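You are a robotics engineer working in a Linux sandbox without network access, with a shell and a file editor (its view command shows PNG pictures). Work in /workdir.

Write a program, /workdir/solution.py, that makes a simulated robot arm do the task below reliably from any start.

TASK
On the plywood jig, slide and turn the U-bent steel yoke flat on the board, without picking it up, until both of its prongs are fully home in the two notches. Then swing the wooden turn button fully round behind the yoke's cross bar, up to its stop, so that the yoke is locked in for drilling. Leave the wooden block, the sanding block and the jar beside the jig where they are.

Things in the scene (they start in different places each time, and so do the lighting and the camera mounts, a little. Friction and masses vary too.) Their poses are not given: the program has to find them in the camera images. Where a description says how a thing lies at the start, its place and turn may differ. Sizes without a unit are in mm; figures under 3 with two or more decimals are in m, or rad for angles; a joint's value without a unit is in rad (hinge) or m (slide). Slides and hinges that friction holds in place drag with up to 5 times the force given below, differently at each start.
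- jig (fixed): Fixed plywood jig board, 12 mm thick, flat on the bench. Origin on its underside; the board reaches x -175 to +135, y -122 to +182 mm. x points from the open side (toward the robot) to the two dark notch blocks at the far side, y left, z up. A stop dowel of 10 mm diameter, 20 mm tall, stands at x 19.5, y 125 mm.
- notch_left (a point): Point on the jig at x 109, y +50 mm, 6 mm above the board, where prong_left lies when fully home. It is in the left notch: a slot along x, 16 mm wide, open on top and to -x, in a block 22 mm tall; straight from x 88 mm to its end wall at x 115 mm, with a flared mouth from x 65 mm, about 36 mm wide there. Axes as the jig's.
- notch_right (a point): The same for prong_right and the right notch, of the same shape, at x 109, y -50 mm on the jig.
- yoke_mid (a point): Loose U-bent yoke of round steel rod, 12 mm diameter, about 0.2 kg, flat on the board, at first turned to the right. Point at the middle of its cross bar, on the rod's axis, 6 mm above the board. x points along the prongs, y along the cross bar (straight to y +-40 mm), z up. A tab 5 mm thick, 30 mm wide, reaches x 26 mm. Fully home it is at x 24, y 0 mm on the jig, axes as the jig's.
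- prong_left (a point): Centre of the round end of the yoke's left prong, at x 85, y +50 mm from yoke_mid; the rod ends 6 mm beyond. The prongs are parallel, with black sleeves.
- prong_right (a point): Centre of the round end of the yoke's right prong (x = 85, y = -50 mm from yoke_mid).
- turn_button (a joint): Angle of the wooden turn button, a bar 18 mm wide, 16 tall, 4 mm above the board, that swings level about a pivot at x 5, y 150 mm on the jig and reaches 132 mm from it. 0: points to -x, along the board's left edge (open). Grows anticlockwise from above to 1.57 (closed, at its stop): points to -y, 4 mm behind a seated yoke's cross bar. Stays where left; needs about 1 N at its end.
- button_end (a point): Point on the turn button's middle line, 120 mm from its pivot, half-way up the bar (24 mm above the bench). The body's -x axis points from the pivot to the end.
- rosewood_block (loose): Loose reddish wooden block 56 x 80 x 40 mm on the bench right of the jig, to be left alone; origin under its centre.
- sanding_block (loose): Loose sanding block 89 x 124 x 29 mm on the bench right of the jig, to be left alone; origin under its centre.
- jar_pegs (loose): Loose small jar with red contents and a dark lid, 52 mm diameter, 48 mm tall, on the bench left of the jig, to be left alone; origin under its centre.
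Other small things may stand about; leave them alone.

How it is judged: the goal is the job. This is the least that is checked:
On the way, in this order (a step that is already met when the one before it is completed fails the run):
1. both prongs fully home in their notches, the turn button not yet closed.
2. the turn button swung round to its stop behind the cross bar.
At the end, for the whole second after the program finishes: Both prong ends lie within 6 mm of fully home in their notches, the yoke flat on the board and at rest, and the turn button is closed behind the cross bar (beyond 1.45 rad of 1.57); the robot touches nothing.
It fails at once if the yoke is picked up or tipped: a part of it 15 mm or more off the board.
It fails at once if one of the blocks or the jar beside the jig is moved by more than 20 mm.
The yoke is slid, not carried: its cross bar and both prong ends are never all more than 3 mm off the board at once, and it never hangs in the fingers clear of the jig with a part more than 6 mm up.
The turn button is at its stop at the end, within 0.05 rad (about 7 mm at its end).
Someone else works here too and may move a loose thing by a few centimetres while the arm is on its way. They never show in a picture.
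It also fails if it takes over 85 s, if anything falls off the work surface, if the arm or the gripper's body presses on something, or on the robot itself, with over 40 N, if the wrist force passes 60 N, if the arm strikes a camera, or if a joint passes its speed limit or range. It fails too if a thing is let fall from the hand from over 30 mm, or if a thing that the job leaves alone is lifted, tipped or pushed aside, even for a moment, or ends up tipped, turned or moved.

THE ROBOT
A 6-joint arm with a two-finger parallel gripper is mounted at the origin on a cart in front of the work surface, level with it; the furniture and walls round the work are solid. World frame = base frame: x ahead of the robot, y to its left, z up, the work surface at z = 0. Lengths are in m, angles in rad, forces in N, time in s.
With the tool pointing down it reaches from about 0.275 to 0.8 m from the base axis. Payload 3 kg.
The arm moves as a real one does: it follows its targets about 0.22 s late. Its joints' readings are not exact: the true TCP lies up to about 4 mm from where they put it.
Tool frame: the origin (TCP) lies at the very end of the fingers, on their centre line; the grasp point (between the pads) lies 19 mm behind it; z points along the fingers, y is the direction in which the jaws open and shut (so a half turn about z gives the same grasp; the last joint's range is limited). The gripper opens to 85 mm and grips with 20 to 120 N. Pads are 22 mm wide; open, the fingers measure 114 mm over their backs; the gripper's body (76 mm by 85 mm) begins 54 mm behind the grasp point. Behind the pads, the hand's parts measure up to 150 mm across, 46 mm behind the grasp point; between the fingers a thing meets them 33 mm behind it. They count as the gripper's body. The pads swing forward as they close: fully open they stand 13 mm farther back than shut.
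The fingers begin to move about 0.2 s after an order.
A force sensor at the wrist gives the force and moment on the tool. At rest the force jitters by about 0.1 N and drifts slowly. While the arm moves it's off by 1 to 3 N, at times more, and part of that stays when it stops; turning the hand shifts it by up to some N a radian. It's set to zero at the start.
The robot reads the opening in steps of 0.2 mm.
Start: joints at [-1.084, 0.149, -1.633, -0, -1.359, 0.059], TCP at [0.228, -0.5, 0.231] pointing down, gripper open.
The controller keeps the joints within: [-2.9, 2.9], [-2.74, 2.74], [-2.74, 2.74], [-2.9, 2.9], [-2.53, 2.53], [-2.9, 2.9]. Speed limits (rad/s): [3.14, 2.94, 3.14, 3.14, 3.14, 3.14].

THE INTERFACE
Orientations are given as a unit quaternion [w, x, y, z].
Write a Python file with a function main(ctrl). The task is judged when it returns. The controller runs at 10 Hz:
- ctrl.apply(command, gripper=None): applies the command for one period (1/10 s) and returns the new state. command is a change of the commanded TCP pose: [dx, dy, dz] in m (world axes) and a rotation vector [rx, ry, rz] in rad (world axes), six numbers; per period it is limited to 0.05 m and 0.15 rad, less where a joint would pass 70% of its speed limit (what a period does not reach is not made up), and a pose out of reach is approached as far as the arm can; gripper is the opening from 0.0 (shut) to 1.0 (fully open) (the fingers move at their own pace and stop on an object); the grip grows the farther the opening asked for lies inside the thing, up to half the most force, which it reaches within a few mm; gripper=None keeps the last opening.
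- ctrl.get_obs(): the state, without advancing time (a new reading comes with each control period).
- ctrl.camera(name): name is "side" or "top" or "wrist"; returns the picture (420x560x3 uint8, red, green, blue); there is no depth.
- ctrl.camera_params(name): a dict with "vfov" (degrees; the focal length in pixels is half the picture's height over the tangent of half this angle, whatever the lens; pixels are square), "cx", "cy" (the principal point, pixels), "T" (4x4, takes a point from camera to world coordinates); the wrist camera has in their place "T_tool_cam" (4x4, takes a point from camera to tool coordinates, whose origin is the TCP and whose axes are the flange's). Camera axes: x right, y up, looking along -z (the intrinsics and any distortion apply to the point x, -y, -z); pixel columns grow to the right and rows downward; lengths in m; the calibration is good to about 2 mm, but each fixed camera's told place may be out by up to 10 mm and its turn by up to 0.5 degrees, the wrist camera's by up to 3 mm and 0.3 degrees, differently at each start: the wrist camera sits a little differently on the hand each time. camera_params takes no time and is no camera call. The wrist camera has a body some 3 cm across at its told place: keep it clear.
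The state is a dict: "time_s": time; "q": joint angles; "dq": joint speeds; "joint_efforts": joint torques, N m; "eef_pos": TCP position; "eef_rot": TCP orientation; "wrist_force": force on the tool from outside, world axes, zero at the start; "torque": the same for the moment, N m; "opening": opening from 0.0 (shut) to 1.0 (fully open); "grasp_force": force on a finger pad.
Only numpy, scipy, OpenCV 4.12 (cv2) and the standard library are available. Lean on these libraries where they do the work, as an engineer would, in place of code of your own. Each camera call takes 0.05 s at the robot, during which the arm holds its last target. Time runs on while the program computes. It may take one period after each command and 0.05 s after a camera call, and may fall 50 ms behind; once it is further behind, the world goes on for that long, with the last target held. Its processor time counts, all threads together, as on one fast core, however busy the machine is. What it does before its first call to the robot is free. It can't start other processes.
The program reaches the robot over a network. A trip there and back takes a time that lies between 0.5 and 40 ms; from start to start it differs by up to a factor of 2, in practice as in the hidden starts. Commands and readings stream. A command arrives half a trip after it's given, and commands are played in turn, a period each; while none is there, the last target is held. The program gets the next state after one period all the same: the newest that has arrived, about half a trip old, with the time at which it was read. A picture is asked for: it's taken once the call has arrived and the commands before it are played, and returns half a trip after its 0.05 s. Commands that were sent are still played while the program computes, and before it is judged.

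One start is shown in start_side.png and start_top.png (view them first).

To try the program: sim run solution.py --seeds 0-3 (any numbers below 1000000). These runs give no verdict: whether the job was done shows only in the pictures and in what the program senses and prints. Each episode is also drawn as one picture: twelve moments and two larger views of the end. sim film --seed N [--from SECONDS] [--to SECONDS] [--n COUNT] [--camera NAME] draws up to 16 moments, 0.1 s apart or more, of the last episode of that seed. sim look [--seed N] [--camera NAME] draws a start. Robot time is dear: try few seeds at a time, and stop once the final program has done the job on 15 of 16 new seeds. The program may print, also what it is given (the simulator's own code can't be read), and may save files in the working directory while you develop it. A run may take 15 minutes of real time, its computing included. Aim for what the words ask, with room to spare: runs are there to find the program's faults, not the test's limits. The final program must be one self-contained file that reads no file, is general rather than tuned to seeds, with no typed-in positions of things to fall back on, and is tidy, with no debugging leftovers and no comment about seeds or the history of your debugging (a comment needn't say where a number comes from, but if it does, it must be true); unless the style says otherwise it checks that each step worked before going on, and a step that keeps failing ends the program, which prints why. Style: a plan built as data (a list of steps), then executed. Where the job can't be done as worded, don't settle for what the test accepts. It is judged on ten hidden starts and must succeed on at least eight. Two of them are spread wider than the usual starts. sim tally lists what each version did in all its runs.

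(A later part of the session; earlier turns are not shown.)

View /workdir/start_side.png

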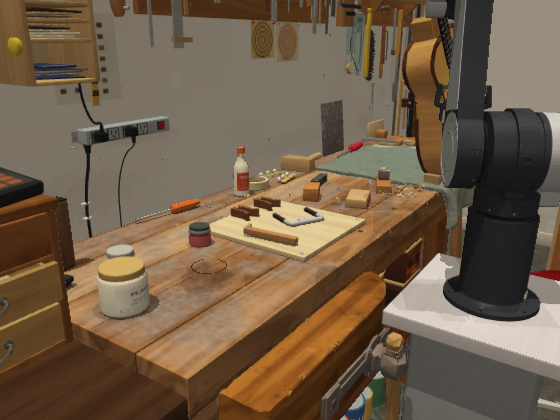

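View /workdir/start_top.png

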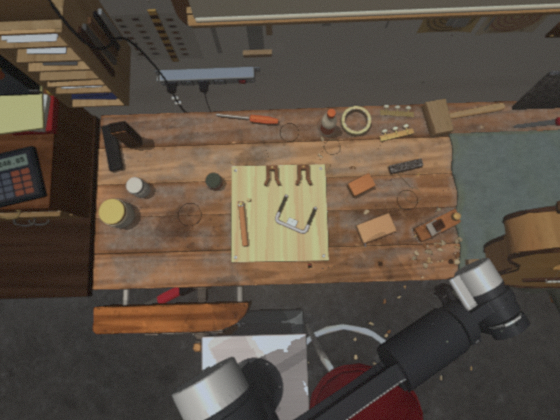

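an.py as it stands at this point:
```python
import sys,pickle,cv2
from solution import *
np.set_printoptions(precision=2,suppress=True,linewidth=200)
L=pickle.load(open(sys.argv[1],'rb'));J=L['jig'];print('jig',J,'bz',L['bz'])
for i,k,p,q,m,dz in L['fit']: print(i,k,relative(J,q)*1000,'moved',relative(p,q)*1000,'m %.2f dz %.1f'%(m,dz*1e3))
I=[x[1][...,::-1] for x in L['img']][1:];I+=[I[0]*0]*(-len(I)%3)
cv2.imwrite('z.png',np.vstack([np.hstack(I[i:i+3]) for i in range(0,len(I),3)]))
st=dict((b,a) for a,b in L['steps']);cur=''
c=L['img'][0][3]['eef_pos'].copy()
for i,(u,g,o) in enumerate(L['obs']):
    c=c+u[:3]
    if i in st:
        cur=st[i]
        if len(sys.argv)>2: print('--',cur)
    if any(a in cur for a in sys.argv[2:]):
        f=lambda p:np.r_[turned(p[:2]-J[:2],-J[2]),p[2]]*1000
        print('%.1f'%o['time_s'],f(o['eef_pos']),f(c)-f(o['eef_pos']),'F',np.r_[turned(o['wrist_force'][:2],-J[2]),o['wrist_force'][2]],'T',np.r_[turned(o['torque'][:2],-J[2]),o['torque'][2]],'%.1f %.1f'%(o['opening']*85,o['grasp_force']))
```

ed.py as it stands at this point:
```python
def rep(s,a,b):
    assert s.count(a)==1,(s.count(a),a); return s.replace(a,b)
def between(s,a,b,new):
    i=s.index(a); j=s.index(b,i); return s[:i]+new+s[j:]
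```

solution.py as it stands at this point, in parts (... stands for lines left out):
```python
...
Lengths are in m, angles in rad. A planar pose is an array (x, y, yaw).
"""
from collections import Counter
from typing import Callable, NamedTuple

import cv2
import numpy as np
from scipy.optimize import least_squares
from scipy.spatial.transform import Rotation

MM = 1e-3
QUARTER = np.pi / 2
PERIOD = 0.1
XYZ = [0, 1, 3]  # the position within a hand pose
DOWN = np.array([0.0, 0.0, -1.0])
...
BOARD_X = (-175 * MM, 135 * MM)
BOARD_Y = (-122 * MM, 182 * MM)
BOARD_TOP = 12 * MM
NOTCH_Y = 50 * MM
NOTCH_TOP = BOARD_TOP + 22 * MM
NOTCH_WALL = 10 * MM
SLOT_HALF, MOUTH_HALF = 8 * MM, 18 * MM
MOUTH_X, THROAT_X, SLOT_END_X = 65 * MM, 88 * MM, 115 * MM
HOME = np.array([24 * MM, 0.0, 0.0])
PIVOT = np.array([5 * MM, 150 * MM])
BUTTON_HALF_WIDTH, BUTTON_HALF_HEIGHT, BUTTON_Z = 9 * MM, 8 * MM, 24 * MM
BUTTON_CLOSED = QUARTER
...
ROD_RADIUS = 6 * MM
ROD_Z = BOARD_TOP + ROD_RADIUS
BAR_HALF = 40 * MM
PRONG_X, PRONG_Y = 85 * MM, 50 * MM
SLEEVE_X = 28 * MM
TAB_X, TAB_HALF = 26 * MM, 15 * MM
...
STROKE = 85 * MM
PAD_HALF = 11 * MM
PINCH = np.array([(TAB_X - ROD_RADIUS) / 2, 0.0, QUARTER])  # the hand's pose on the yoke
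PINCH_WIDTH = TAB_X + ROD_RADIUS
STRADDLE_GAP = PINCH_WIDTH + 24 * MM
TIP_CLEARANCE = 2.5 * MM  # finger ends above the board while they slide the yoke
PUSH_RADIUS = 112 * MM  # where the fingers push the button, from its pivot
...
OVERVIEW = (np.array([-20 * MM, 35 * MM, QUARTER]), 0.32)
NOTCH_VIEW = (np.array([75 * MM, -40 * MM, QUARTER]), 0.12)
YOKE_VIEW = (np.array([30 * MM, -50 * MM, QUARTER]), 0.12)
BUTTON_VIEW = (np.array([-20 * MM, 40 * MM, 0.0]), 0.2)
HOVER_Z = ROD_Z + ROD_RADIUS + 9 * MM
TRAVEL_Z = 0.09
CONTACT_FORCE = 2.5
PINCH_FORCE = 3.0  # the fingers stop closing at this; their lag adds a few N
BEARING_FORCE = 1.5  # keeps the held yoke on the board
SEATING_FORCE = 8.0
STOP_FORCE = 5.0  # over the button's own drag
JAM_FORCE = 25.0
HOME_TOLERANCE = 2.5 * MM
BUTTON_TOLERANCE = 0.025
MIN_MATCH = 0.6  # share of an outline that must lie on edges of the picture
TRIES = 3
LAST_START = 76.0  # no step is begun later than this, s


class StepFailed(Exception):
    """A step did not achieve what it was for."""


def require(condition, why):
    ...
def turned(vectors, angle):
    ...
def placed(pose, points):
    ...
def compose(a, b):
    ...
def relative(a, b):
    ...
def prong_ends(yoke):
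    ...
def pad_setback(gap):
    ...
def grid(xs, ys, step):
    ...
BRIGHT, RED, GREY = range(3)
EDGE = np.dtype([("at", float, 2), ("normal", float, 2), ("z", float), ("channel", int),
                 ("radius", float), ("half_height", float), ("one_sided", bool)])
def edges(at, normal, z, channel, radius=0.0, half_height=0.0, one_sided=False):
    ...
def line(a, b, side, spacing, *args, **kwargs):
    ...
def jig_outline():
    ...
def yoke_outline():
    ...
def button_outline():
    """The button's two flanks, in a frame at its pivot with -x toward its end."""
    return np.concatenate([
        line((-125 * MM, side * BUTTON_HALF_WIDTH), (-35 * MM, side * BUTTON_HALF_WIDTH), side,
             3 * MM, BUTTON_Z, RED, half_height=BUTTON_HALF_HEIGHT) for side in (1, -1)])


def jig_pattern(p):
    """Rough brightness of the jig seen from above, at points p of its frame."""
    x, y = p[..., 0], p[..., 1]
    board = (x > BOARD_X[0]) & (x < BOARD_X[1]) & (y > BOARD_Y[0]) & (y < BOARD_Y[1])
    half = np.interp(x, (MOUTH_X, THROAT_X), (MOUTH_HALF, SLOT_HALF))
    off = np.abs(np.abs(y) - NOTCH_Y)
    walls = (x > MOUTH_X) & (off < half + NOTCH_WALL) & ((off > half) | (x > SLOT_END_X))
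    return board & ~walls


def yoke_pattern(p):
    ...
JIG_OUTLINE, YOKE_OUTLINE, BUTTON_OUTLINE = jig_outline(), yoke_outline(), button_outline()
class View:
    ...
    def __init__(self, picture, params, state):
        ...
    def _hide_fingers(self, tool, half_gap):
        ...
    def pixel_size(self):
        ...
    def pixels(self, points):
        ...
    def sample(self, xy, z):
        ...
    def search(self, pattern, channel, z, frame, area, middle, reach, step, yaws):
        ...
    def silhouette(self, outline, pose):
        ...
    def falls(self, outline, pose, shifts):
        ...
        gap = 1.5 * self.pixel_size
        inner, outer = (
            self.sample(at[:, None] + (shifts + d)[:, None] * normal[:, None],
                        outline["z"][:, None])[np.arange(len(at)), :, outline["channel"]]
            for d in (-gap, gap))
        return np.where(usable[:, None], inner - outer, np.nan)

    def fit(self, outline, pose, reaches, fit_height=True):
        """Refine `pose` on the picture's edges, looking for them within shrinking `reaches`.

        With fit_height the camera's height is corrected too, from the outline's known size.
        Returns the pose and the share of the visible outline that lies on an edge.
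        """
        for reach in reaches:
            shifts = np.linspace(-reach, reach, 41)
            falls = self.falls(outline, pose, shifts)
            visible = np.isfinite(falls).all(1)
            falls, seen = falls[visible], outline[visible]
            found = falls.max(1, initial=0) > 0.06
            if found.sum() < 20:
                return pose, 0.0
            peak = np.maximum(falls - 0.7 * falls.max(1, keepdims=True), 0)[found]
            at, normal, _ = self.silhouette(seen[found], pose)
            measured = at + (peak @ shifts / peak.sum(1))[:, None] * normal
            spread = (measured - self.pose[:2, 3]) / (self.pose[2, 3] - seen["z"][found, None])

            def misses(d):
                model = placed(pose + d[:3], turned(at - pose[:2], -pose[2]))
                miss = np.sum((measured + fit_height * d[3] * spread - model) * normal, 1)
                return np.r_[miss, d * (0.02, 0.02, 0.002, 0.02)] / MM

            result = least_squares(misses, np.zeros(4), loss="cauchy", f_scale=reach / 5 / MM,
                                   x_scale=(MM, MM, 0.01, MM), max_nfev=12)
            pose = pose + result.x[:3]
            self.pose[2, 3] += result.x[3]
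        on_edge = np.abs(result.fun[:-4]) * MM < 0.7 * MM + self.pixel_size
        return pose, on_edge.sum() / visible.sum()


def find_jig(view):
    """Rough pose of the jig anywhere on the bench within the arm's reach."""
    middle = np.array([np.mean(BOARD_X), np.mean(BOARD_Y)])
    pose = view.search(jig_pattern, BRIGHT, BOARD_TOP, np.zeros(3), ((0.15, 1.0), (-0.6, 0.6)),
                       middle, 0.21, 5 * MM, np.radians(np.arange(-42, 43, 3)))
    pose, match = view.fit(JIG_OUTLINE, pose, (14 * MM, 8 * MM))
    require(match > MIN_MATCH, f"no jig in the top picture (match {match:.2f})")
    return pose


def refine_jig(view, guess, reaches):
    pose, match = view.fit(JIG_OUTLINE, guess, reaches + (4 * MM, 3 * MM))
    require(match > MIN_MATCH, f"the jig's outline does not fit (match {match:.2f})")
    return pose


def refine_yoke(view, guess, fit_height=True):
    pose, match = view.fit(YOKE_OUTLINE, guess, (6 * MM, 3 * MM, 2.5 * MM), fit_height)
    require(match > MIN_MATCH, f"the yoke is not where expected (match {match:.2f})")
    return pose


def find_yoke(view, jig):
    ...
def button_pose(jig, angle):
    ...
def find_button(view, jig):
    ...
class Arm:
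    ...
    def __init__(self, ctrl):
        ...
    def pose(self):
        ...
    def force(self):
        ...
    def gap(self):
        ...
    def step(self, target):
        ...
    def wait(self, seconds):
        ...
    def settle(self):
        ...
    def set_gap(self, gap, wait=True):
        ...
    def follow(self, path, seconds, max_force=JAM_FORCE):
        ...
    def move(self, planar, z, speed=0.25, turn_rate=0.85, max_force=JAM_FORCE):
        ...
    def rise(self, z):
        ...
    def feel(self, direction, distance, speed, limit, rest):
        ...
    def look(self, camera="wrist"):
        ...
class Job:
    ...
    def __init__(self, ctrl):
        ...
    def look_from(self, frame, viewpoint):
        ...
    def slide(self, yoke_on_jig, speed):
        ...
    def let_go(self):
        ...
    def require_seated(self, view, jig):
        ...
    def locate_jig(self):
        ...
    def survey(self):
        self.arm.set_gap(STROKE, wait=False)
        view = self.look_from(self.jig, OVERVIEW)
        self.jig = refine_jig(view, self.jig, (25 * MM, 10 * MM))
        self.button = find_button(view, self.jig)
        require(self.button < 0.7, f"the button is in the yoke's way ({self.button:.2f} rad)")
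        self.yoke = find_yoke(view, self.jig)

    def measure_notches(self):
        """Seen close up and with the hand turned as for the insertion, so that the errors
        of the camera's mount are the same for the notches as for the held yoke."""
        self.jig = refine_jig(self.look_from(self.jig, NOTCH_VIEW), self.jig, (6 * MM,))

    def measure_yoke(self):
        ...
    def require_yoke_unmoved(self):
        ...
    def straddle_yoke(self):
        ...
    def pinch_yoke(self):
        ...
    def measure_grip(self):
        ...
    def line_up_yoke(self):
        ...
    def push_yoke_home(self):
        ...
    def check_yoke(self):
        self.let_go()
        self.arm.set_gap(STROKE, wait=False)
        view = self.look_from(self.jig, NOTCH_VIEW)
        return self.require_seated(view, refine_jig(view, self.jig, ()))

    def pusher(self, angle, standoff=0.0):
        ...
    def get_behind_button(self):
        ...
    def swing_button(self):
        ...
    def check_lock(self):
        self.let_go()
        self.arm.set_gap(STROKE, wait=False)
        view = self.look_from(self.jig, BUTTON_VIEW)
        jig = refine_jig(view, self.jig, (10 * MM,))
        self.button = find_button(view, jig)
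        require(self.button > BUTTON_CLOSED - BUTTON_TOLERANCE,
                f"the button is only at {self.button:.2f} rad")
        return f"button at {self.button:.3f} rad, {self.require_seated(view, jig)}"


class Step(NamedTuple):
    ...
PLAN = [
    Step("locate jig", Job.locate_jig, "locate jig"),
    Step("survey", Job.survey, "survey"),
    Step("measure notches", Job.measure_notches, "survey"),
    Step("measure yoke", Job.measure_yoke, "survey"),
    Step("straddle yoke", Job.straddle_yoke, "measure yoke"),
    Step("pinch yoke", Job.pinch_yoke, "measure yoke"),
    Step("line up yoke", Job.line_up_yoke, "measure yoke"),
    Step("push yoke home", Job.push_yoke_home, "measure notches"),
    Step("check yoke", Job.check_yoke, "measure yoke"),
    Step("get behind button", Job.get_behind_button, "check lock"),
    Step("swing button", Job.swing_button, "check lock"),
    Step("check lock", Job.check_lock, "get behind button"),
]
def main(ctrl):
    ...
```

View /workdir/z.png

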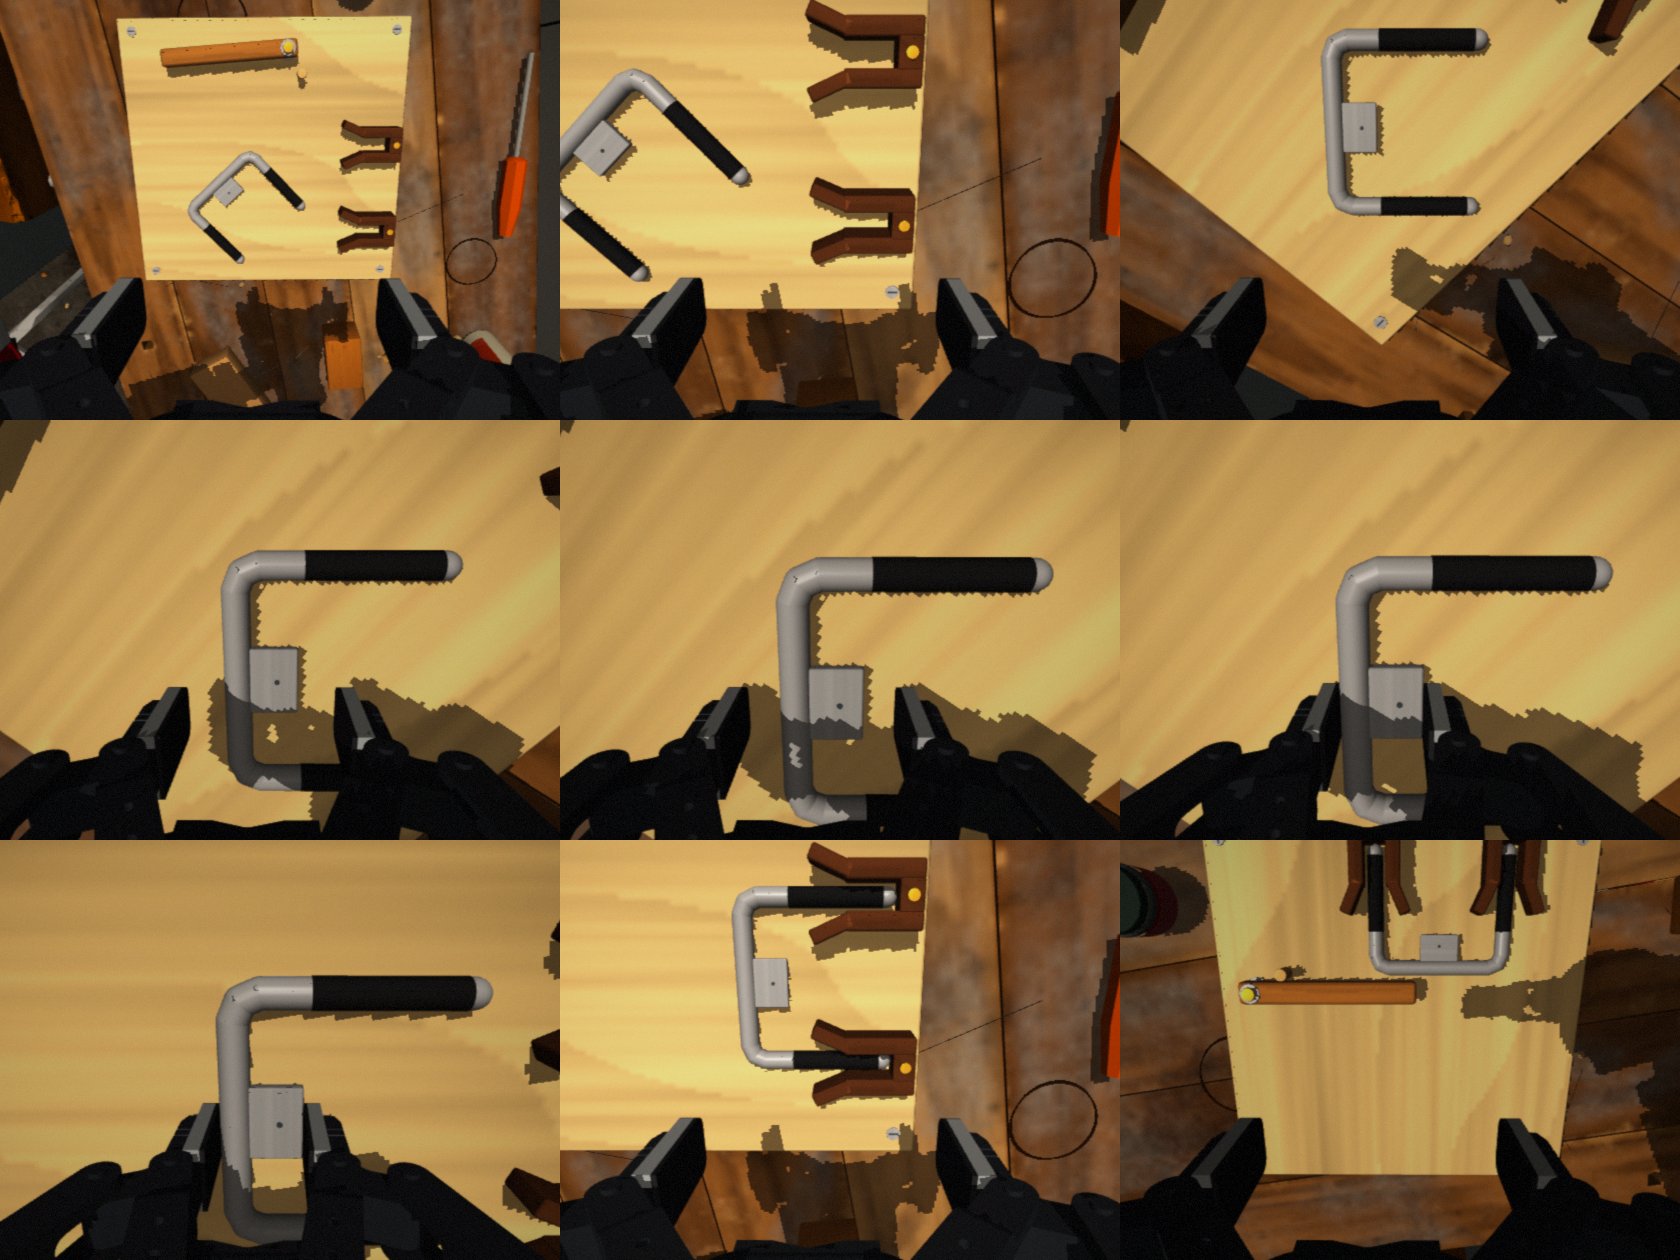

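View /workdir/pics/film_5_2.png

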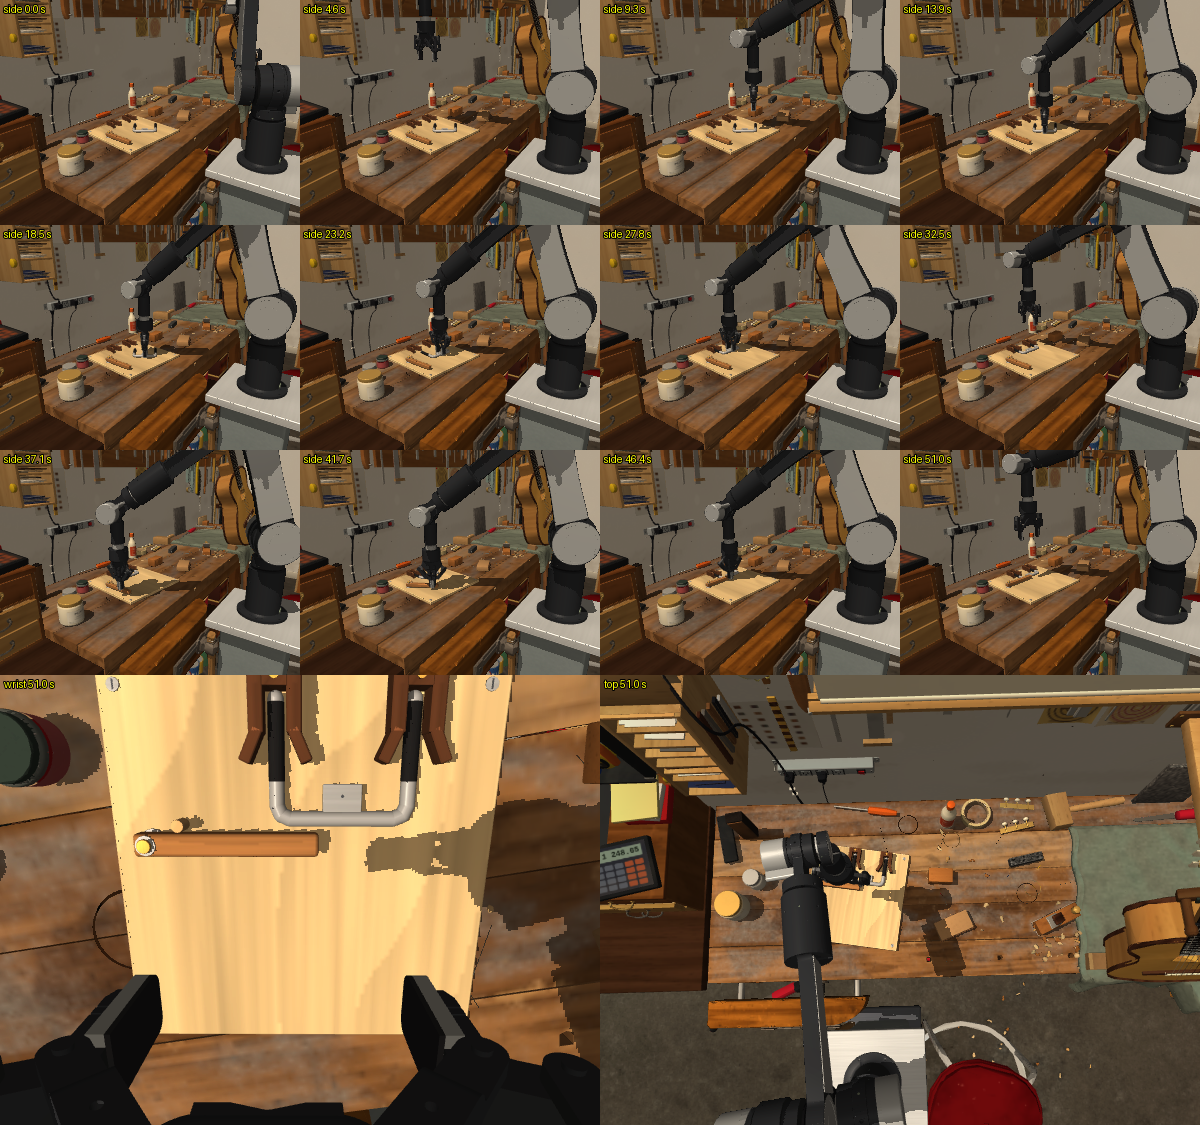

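```bash
cd /workdir; python3 - <<'E'
import pickle
from solution import *
np.set_printoptions(precision=2,suppress=True,linewidth=200)
L=pickle.load(open('d/r_65227.pkl','rb'));v=View(*L['img'][9][1:])
p=[f for f in L['fit'] if f[1]=='btn'][-1][3]
sh=np.arange(-4,4.1,1)*MM
print(v.falls(BUTTON_OUTLINE,p,sh)[::5])
cv2.imwrite('z.png',np.vstack([cv2.resize(a[110:190,100:340],None,fx=5,fy=5) for a in (L['img'][9][1][...,::-1],np.dstack([np.nan_to_num(v.channels[...,1])*255]*3).clip(0,255).astype('u1'))]))
E
sim run dev.py --seeds 4-7
```

View /workdir/z.png

```text
[[ 0.01  0.01  0.12  0.26  0.25  0.12  0.02  0.    0.  ]
 [-0.    0.02  0.12  0.26  0.25  0.13  0.03  0.   -0.01]
 [-0.01  0.02  0.14  0.26  0.24  0.11  0.02  0.01  0.01]
 [ 0.    0.03  0.14  0.26  0.25  0.12  0.02 -0.   -0.  ]
 [-0.01  0.02  0.12  0.26  0.25  0.12  0.02  0.    0.  ]
 [-0.    0.    0.12  0.26  0.24  0.11  0.02 -0.   -0.01]
 [ 0.01  0.01  0.13  0.26  0.24  0.1   0.01  0.01  0.01]
 [ 0.02  0.1   0.25  0.26  0.14  0.04  0.07  0.14  0.16]
 [ 0.01  0.1   0.28  0.3   0.16  0.04  0.01 -0.   -0.  ]
 [ 0.01  0.09  0.23  0.26  0.16  0.05  0.01 -0.   -0.  ]
 [-0.    0.07  0.25  0.28  0.16  0.05  0.02  0.01  0.01]
 [ 0.    0.06  0.22  0.27  0.18  0.07  0.02  0.   -0.  ]
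 [ 0.01  0.08  0.24  0.28  0.18  0.05 -0.01 -0.02 -0.02]]
seed 4: ran (79.28 s, 0.28 s of it while the program computed)
  peaks (forces smoothed over 0.04 s; joint_speed as a share of its limit): {'wrist_N': 14.76, 'joint_speed': 0.45}
  printed:
      0.1 s  locate jig: ok
      0.1 s  survey: ok
      4.1 s  measure notches: ok
      6.2 s  measure yoke: ok
      8.3 s  straddle yoke: ok
     17.0 s  pinch yoke: ok
     20.6 s  line up yoke: ok
     23.7 s  push yoke home: ok
     29.3 s  check yoke: prongs 0.5 and 0.5 mm from home
     32.2 s  get behind button: ok
     38.4 s  swing button: ok
     46.7 s  check lock: failed, the turn button was not found (match 0.50)
     49.2 s  get behind button: ok
     53.6 s  swing button: ok
     61.9 s  check lock: failed, the turn button was not found (match 0.50)
     64.3 s  get behind button: ok
     68.8 s  swing button: ok
    Giving up before 'check lock': out of time.
    d/r_88414.pkl
seed 5: ran (50.93 s, 0.14 s of it while the program computed)
  peaks (forces smoothed over 0.04 s; joint_speed as a share of its limit): {'wrist_N': 12.7, 'joint_speed': 0.45}
  printed:
      0.1 s  locate jig: ok
      0.1 s  survey: ok
      4.2 s  measure notches: ok
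      6.3 s  measure yoke: ok
      8.4 s  straddle yoke: ok
     16.9 s  pinch yoke: ok
     20.5 s  line up yoke: ok
     23.6 s  push yoke home: ok
     29.0 s  check yoke: prongs 0.5 and 0.6 mm from home
     31.9 s  get behind button: ok
     38.4 s  swing button: ok
     47.1 s  check lock: button at 1.578 rad, prongs 0.3 and 0.6 mm from home
    The yoke is home and locked.
    d/r_55992.pkl
seed 6: ran (11.88 s, 0.28 s of it while the program computed)
  peaks (forces smoothed over 0.04 s; joint_speed as a share of its limit): {'wrist_N': 1.08, 'joint_speed': 0.21}
  printed:
      0.1 s  locate jig: ok
      0.1 s  survey: ok
      4.3 s  measure notches: failed, the jig's outline does not fit (match 0.00)
      6.5 s  survey: failed, the jig's outline does not fit (match 0.51)
      8.7 s  survey: failed, the jig's outline does not fit (match 0.51)
      9.5 s  survey: failed, the jig's outline does not fit (match 0.53)
    Giving up: 'survey' failed 3 times; last, the jig's outline does not fit (match 0.53).
    d/r_57123.pkl
seed 7: ran (64.94 s, 0.07 s of it while the program computed)
  peaks (forces smoothed over 0.04 s; joint_speed as a share of its limit): {'wrist_N': 15.05, 'joint_speed': 0.45}
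  printed:
      0.1 s  locate jig: ok
      0.1 s  survey: ok
      4.2 s  measure notches: ok
      6.3 s  measure yoke: ok
      8.1 s  straddle yoke: ok
     16.9 s  pinch yoke: ok
     20.5 s  line up yoke: ok
     22.5 s  push yoke home: ok
     28.0 s  check yoke: prongs 1.2 and 1.2 mm from home
     30.9 s  get behind button: ok
     37.2 s  swing button: ok
     45.7 s  check lock: failed, the turn button was not found (match 0.60)
     48.1 s  get behind button: ok
     52.6 s  swing button: ok
     61.1 s  check lock: button at 1.582 rad, prongs 0.8 and 0.9 mm from home
    The yoke is home and locked.
    d/r_18812.pkl
seed 4 drawn, picture: /workdir/pics/film_9_4.png
seed 5 drawn, picture: /workdir/pics/film_9_5.png
seed 6 drawn, picture: /workdir/pics/film_9_6.png
seed 7 drawn, picture: /workdir/pics/film_9_7.png
4 run
```

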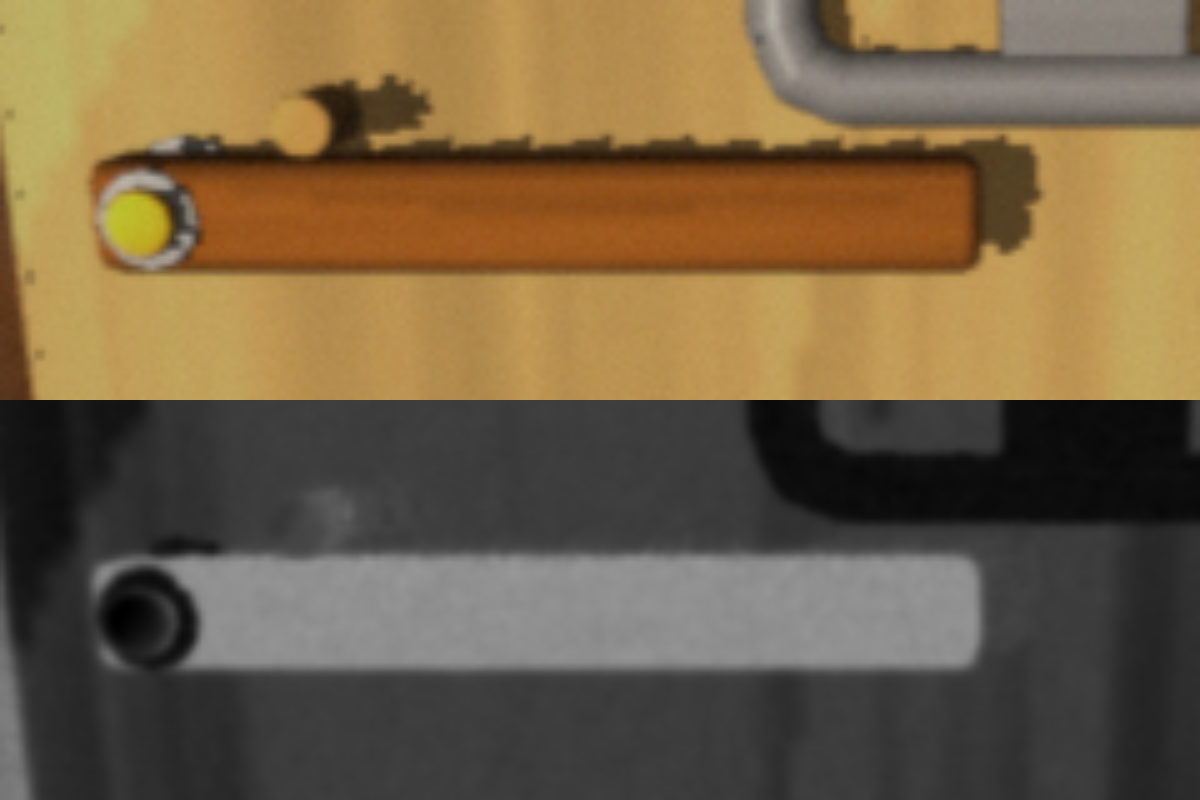

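```bash
cd /workdir; for f in 88414 18812 55992 57123; do python3 an.py d/r_$f.pkl; done
```

View /workdir/z.png

```text
jig [ 0.53 -0.   -0.16] bz 0.011094894302991914
0 jig [ -5.07  -0.58 -21.14] moved [  6.42   2.44 -21.6 ] m 1.00 dz 8.0
1 jig [ 0.48 -1.05 -2.24] moved [ 5.55 -0.36 18.9 ] m 1.00 dz 3.9
1 btn [  5.83 148.84 215.1 ] moved [-0.   -0.1  -7.66] m 1.00 dz 0.0
1 yoke [ -74.34   -4.91 -772.16] moved [-0.89  1.46 -1.98] m 1.00 dz 0.0
2 jig [0. 0. 0.] moved [-0.48  1.05  2.24] m 1.00 dz 2.9
3 yoke [ -73.83   -3.1  -775.52] moved [-0.9  -0.74 -7.58] m 0.99 dz 0.0
4 yoke [ -74.04   -3.1  -770.65] moved [-0.14 -0.14  4.87] m 1.00 dz 2.0
5 yoke [ -73.97   -3.   -770.15] moved [-0.02  0.12  0.5 ] m 1.00 dz 1.8
6 yoke [ -73.7    -3.13 -770.96] moved [ 0.28  0.1  -0.81] m 1.00 dz 1.9
7 yoke [-47.24  -0.55   1.12] moved [ 0.38 -0.55  1.12] m 1.00 dz 1.9
8 jig [ 0.15 -0.37 -0.36] moved [ 0.15 -0.37 -0.36] m 1.00 dz 3.6
8 yoke [24.39 -0.73 -1.11] moved [ 0.24 -0.35 -0.74] m 0.98 dz 0.0
9 jig [ 0.47  0.27 -4.3 ] moved [ 0.47  0.27 -4.3 ] m 1.00 dz 3.9
9 btn [   7.01  150.25 1567.87] moved [-0.   -0.89 -2.82] m 0.50 dz 0.0
10 jig [ 0.45  0.24 -4.3 ] moved [ 0.45  0.24 -4.3 ] m 1.00 dz 3.9
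10 btn [   6.94  150.22 1568.51] moved [-0.   -0.84 -2.2 ] m 0.50 dz 0.0
jig [ 0.53  0.02 -0.1 ] bz 0.011081636654906267
0 jig [ 4.82 -1.29 -5.93] moved [ 4.16  0.33 -2.88] m 1.00 dz -4.6
1 jig [ 1.01 -1.66  0.86] moved [-3.8  -0.39  6.79] m 1.00 dz 0.8
1 btn [  5.9 148.3 201.6] moved [ 0.   -0.04  5.74] m 0.92 dz 0.0
1 yoke [ -81.6     9.49 -481.28] moved [0.8  0.19 6.55] m 1.00 dz 0.0
2 jig [0. 0. 0.] moved [-1.01  1.66 -0.86] m 0.99 dz -0.4
3 yoke [ -82.34   11.83 -479.75] moved [-1.45 -0.32  8.95] m 1.00 dz 0.0
4 yoke [ -81.95   12.12 -477.66] moved [0.2  0.44 2.09] m 1.00 dz -1.1
5 yoke [ -81.96   12.34 -479.88] moved [-0.1   0.19 -2.22] m 1.00 dz -0.5
6 yoke [ -82.39   12.6  -479.51] moved [-0.5   0.03  0.37] m 1.00 dz -0.5
7 yoke [-47.09  -0.39   1.46] moved [ 0.53 -0.39  1.46] m 1.00 dz -1.2
8 jig [ 0.    0.19 -1.02] moved [ 0.    0.19 -1.02] m 1.00 dz -0.7
8 yoke [24.74 -0.78 -1.33] moved [ 0.74 -0.94 -0.3 ] m 0.98 dz 0.0
9 jig [0.24 1.31 0.48] moved [0.24 1.31 0.48] m 1.00 dz 0.8
9 btn [   6.34  151.32 1572.17] moved [ 0.   -1.17 -3.32] m 0.60 dz 0.0
10 jig [0.25 1.31 0.47] moved [0.25 1.31 0.47] m 1.00 dz 0.7
10 btn [   6.45  151.32 1571.26] moved [-0.   -1.27 -4.22] m 0.61 dz 0.0
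10 yoke [24.83  0.66  1.17] moved [ 0.57 -0.67  0.7 ] m 1.00 dz 0.0
jig [ 0.61  0.03 -0.08] bz 0.011189452692486002
0 jig [  1.4   -6.04 -11.82] moved [-1.07  1.29 11.72] m 1.00 dz 5.3
1 jig [ 0.61 -1.14 -1.7 ] moved [-0.85  4.89 10.12] m 0.99 dz 2.8
1 btn [  5.86 149.86   6.56] moved [-0.    1.01  8.26] m 0.82 dz 0.0
1 yoke [ -88.23   -4.84 -833.  ] moved [-0.38 -0.21  6.46] m 1.00 dz 0.0
2 jig [0. 0. 0.] moved [-0.61  1.14  1.7 ] m 0.99 dz 2.0
3 yoke [ -86.8    -4.94 -830.84] moved [ 0.12 -1.29  6.91] m 1.00 dz 0.0
4 yoke [ -87.11   -4.9  -827.58] moved [-0.24 -0.21  3.26] m 1.00 dz 0.7
5 yoke [ -87.12   -4.82 -827.91] moved [-0.07  0.05 -0.33] m 1.00 dz 0.7
6 yoke [ -86.31   -5.52 -831.5 ] moved [ 1.06  0.13 -3.58] m 1.00 dz 0.7
7 yoke [-47.24  -0.65   2.15] moved [ 0.38 -0.65  2.15] m 1.00 dz 0.9
8 jig [ 0.12 -0.2  -1.22] moved [ 0.12 -0.2  -1.22] m 1.00 dz 2.3
8 yoke [24.7  -0.36 -0.22] moved [ 0.58 -0.13  1.  ] m 0.93 dz 0.0
9 jig [ 1.28 -3.27 -1.65] moved [ 1.28 -3.27 -1.65] m 1.00 dz 2.9
9 btn [   7.69  146.73 1565.69] moved [-0.   -1.16 -7.67] m 0.61 dz 0.0
9 yoke [25.67 -3.41  1.95] moved [ 0.39 -0.11  3.6 ] m 1.00 dz 0.0
jig [ 0.6   0.05 -0.04] bz None
0 jig [ -8.66 -15.69  -1.59] moved [-3.3  -3.2   5.92] m 1.00 dz -3.8
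1 jig [0. 0. 0.] moved [ 8.64 15.7   1.59] m 0.67 dz -25.6
1 btn [  8.21 138.19 184.73] moved [  -0.43  -12.23 -115.27] m 0.63 dz 0.0
1 yoke [ -69.74   -1.38 -701.14] moved [ 0.86  2.2  -3.01] m 0.67 dz 0.0
2 jig [-2.12 -2.93 25.9 ] moved [-2.12 -2.93 25.9 ] m 0.00 dz 4.6
3 jig [0.76 1.33 1.93] moved [0.76 1.33 1.93] m 0.51 dz -26.3
4 jig [0.71 1.27 1.83] moved [0.71 1.27 1.83] m 0.51 dz -26.2
5 jig [0.93 1.6  1.88] moved [0.93 1.6  1.88] m 0.53 dz -26.7
```

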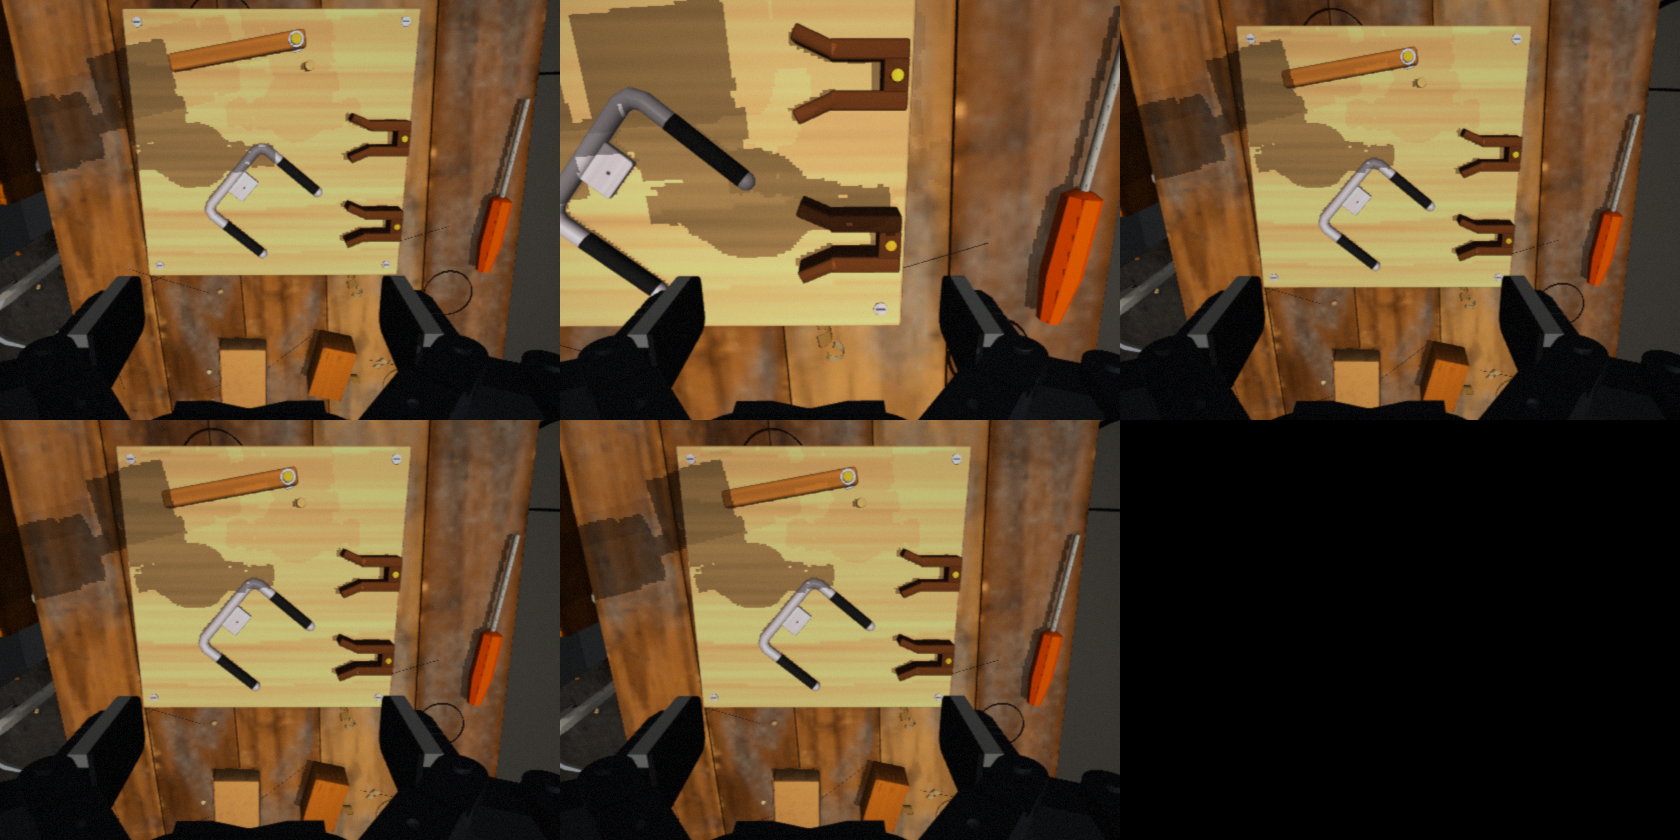

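```bash
cd /workdir; python3 - <<'E'
from ed import *
s=open('solution.py').read()
s=rep(s,"from scipy.optimize","from scipy.ndimage import maximum_filter1d\nfrom scipy.optimize")
s=rep(s,"    def fit(self",'''    def align(self, outline, pose, reach):
        """Shift and turn the outline as a whole to where most of it lies on edges.

        Unlike the fit, this is not drawn to a single strong line such as a gap in the bench.
        """
        step = max(self.pixel_size, 1.5 * MM)
        shifts = np.arange(-2.5 * reach, 2.5 * reach, step)
        falls = np.nan_to_num(self.falls(outline, pose, shifts)).clip(0, 0.25)
        falls = falls + maximum_filter1d(falls, 3, axis=1)
        (x, y), (nx, ny) = outline["at"].T, outline["normal"].T
        span = np.arange(-reach, reach, step)
        turns = np.linspace(-0.6, 0.6, 9) * reach / np.hypot(x, y).max()
        moves = np.stack(np.meshgrid(span, span, turns), -1).reshape(-1, 3)
        outward = moves @ np.array([nx, ny, x * ny - y * nx])
        scores = falls[np.arange(len(x)), np.rint((outward - shifts[0]) / step).astype(int)]
        return compose(pose, moves[scores.sum(1).argmax()])

    def fit(self''')
s=between(s,"    pose, match = view.fit(JIG_OUTLINE, pose, (14","def refine_yoke",'''    pose, match = view.fit(JIG_OUTLINE, view.align(JIG_OUTLINE, pose, 12 * MM), (8 * MM, 6 * MM))
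    require(match > MIN_MATCH, f"no jig in the top picture (match {match:.2f})")
    return pose


def refine_jig(view, guess, reach=10 * MM):
    guess = view.align(JIG_OUTLINE, guess, reach)
    pose, match = view.fit(JIG_OUTLINE, guess, (5 * MM, 4 * MM, 3 * MM))
    require(match > MIN_MATCH, f"the jig's outline does not fit (match {match:.2f})")
    return pose


''')
s=rep(s,"(25 * MM, 10 * MM))","reach=27 * MM)")
s=rep(s,"self.jig, (6 * MM,))","self.jig)")
s=rep(s,"refine_jig(view, self.jig, ())","refine_jig(view, self.jig)")
s=rep(s,"self.jig, (10 * MM,))","self.jig)")
s=between(s,"    return np.concatenate([\n        line((-125","def jig_pattern",'''    half = BUTTON_HALF_WIDTH - 1.2 * MM  # its rounded, shaded edges read narrower
    return np.concatenate([
        line((-125 * MM, side * half), (-35 * MM, side * half), side, 3 * MM, BUTTON_Z, RED,
             half_height=BUTTON_HALF_HEIGHT) for side in (1, -1)])


''')
s=rep(s,"LAST_START = 76.0","LAST_START = 74.0")
open('solution.py','w').write(s)
E
cat > replay.py <<'E'
import glob,pickle,time,sys
from solution import *
np.set_printoptions(precision=1,suppress=True,linewidth=200)
rng=np.random.default_rng(0);M=[]
f=View.fit
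def fit(s,*a,**k):
    r=f(s,*a,**k);M.append(r[1]);return r
View.fit=fit
for fn in sys.argv[1:] or sorted(glob.glob('d/r_*.pkl')):
    L=pickle.load(open(fn,'rb'));V=lambda i:View(*L['img'][i][1:])
    j0=find_jig(V(0));out=fn+' top %.2f'%M[-1]
    if L['img'][1][0]=='top':print(out);continue
    v=V(1);t=time.time();j=refine_jig(v,j0,.027);t=time.time()-t
    for i in sorted({x[0] for x in L['fit'] if x[1]=='jig' and x[0]>0}):
        ref=refine_jig(V(i),j,.027 if i==1 else .01);E=[];ms=[]
        for k in range(8):
            d=rng.uniform(-1,1,3)*((.022,.022,.045) if i==1 else (.006,.006,.012))
            v=V(i);v.pose[2,3]+=rng.uniform(-.004,.004)
            try:E.append(np.abs(relative(ref,refine_jig(v,compose(ref,d),.027 if i==1 else .01))))
            except StepFailed:E.append(np.ones(3))
            ms.append(M[-1])
        out+=' | %d: %s %.2f'%(i,np.max(E,0)*1e3,min(ms))
        if any(x[0]==i and x[1]=='btn' for x in L['fit']):
            v=V(i);jj=refine_jig(v,ref);out+=' btn %.3f %.2f'%(find_button(v,jj),M[-1])
    print(out,'t %.2f'%t)
E
python3 replay.py
```

```text
d/r_18812.pkl top 1.00 | 1: [0. 0. 0.] 1.00 btn 0.194 1.00 | 2: [0. 0. 0.] 0.99 | 8: [0.1 0.1 0.1] 1.00 | 9: [0. 0. 0.] 1.00 btn 1.575 1.00 | 10: [0. 0. 0.] 1.00 btn 1.574 1.00 t 0.13
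d/r_24429.pkl top 1.00
d/r_55992.pkl top 1.00 | 1: [0. 0. 0.] 0.99 btn 0.007 1.00 | 2: [0. 0. 0.] 0.99 | 8: [0. 0. 0.] 1.00 | 9: [0. 0. 0.] 1.00 btn 1.573 1.00 t 0.07
d/r_57123.pkl top 1.00 | 1: [0. 0. 0.] 1.00 btn 0.165 1.00 | 2: [0. 0. 0.] 1.00 | 3: [0. 0. 0.] 1.00 | 4: [0. 0. 0.] 1.00 | 5: [0. 0. 0.] 1.00 t 0.08
d/r_65227.pkl top 1.00 | 1: [0. 0. 0.] 1.00 btn 0.068 1.00 | 2: [0. 0. 0.] 0.97 | 8: [0. 0. 0.] 0.98 | 9: [0. 0. 0.] 1.00 btn 1.571 1.00 t 0.13
d/r_88414.pkl top 1.00 | 1: [0. 0. 0.] 1.00 btn 0.214 1.00 | 2: [0. 0. 0.] 1.00 | 8: [0. 0. 0.] 1.00 | 9: [0. 0. 0.] 1.00 btn 1.573 1.00 | 10: [0. 0. 0.] 1.00 btn 1.573 1.00 t 0.07
```

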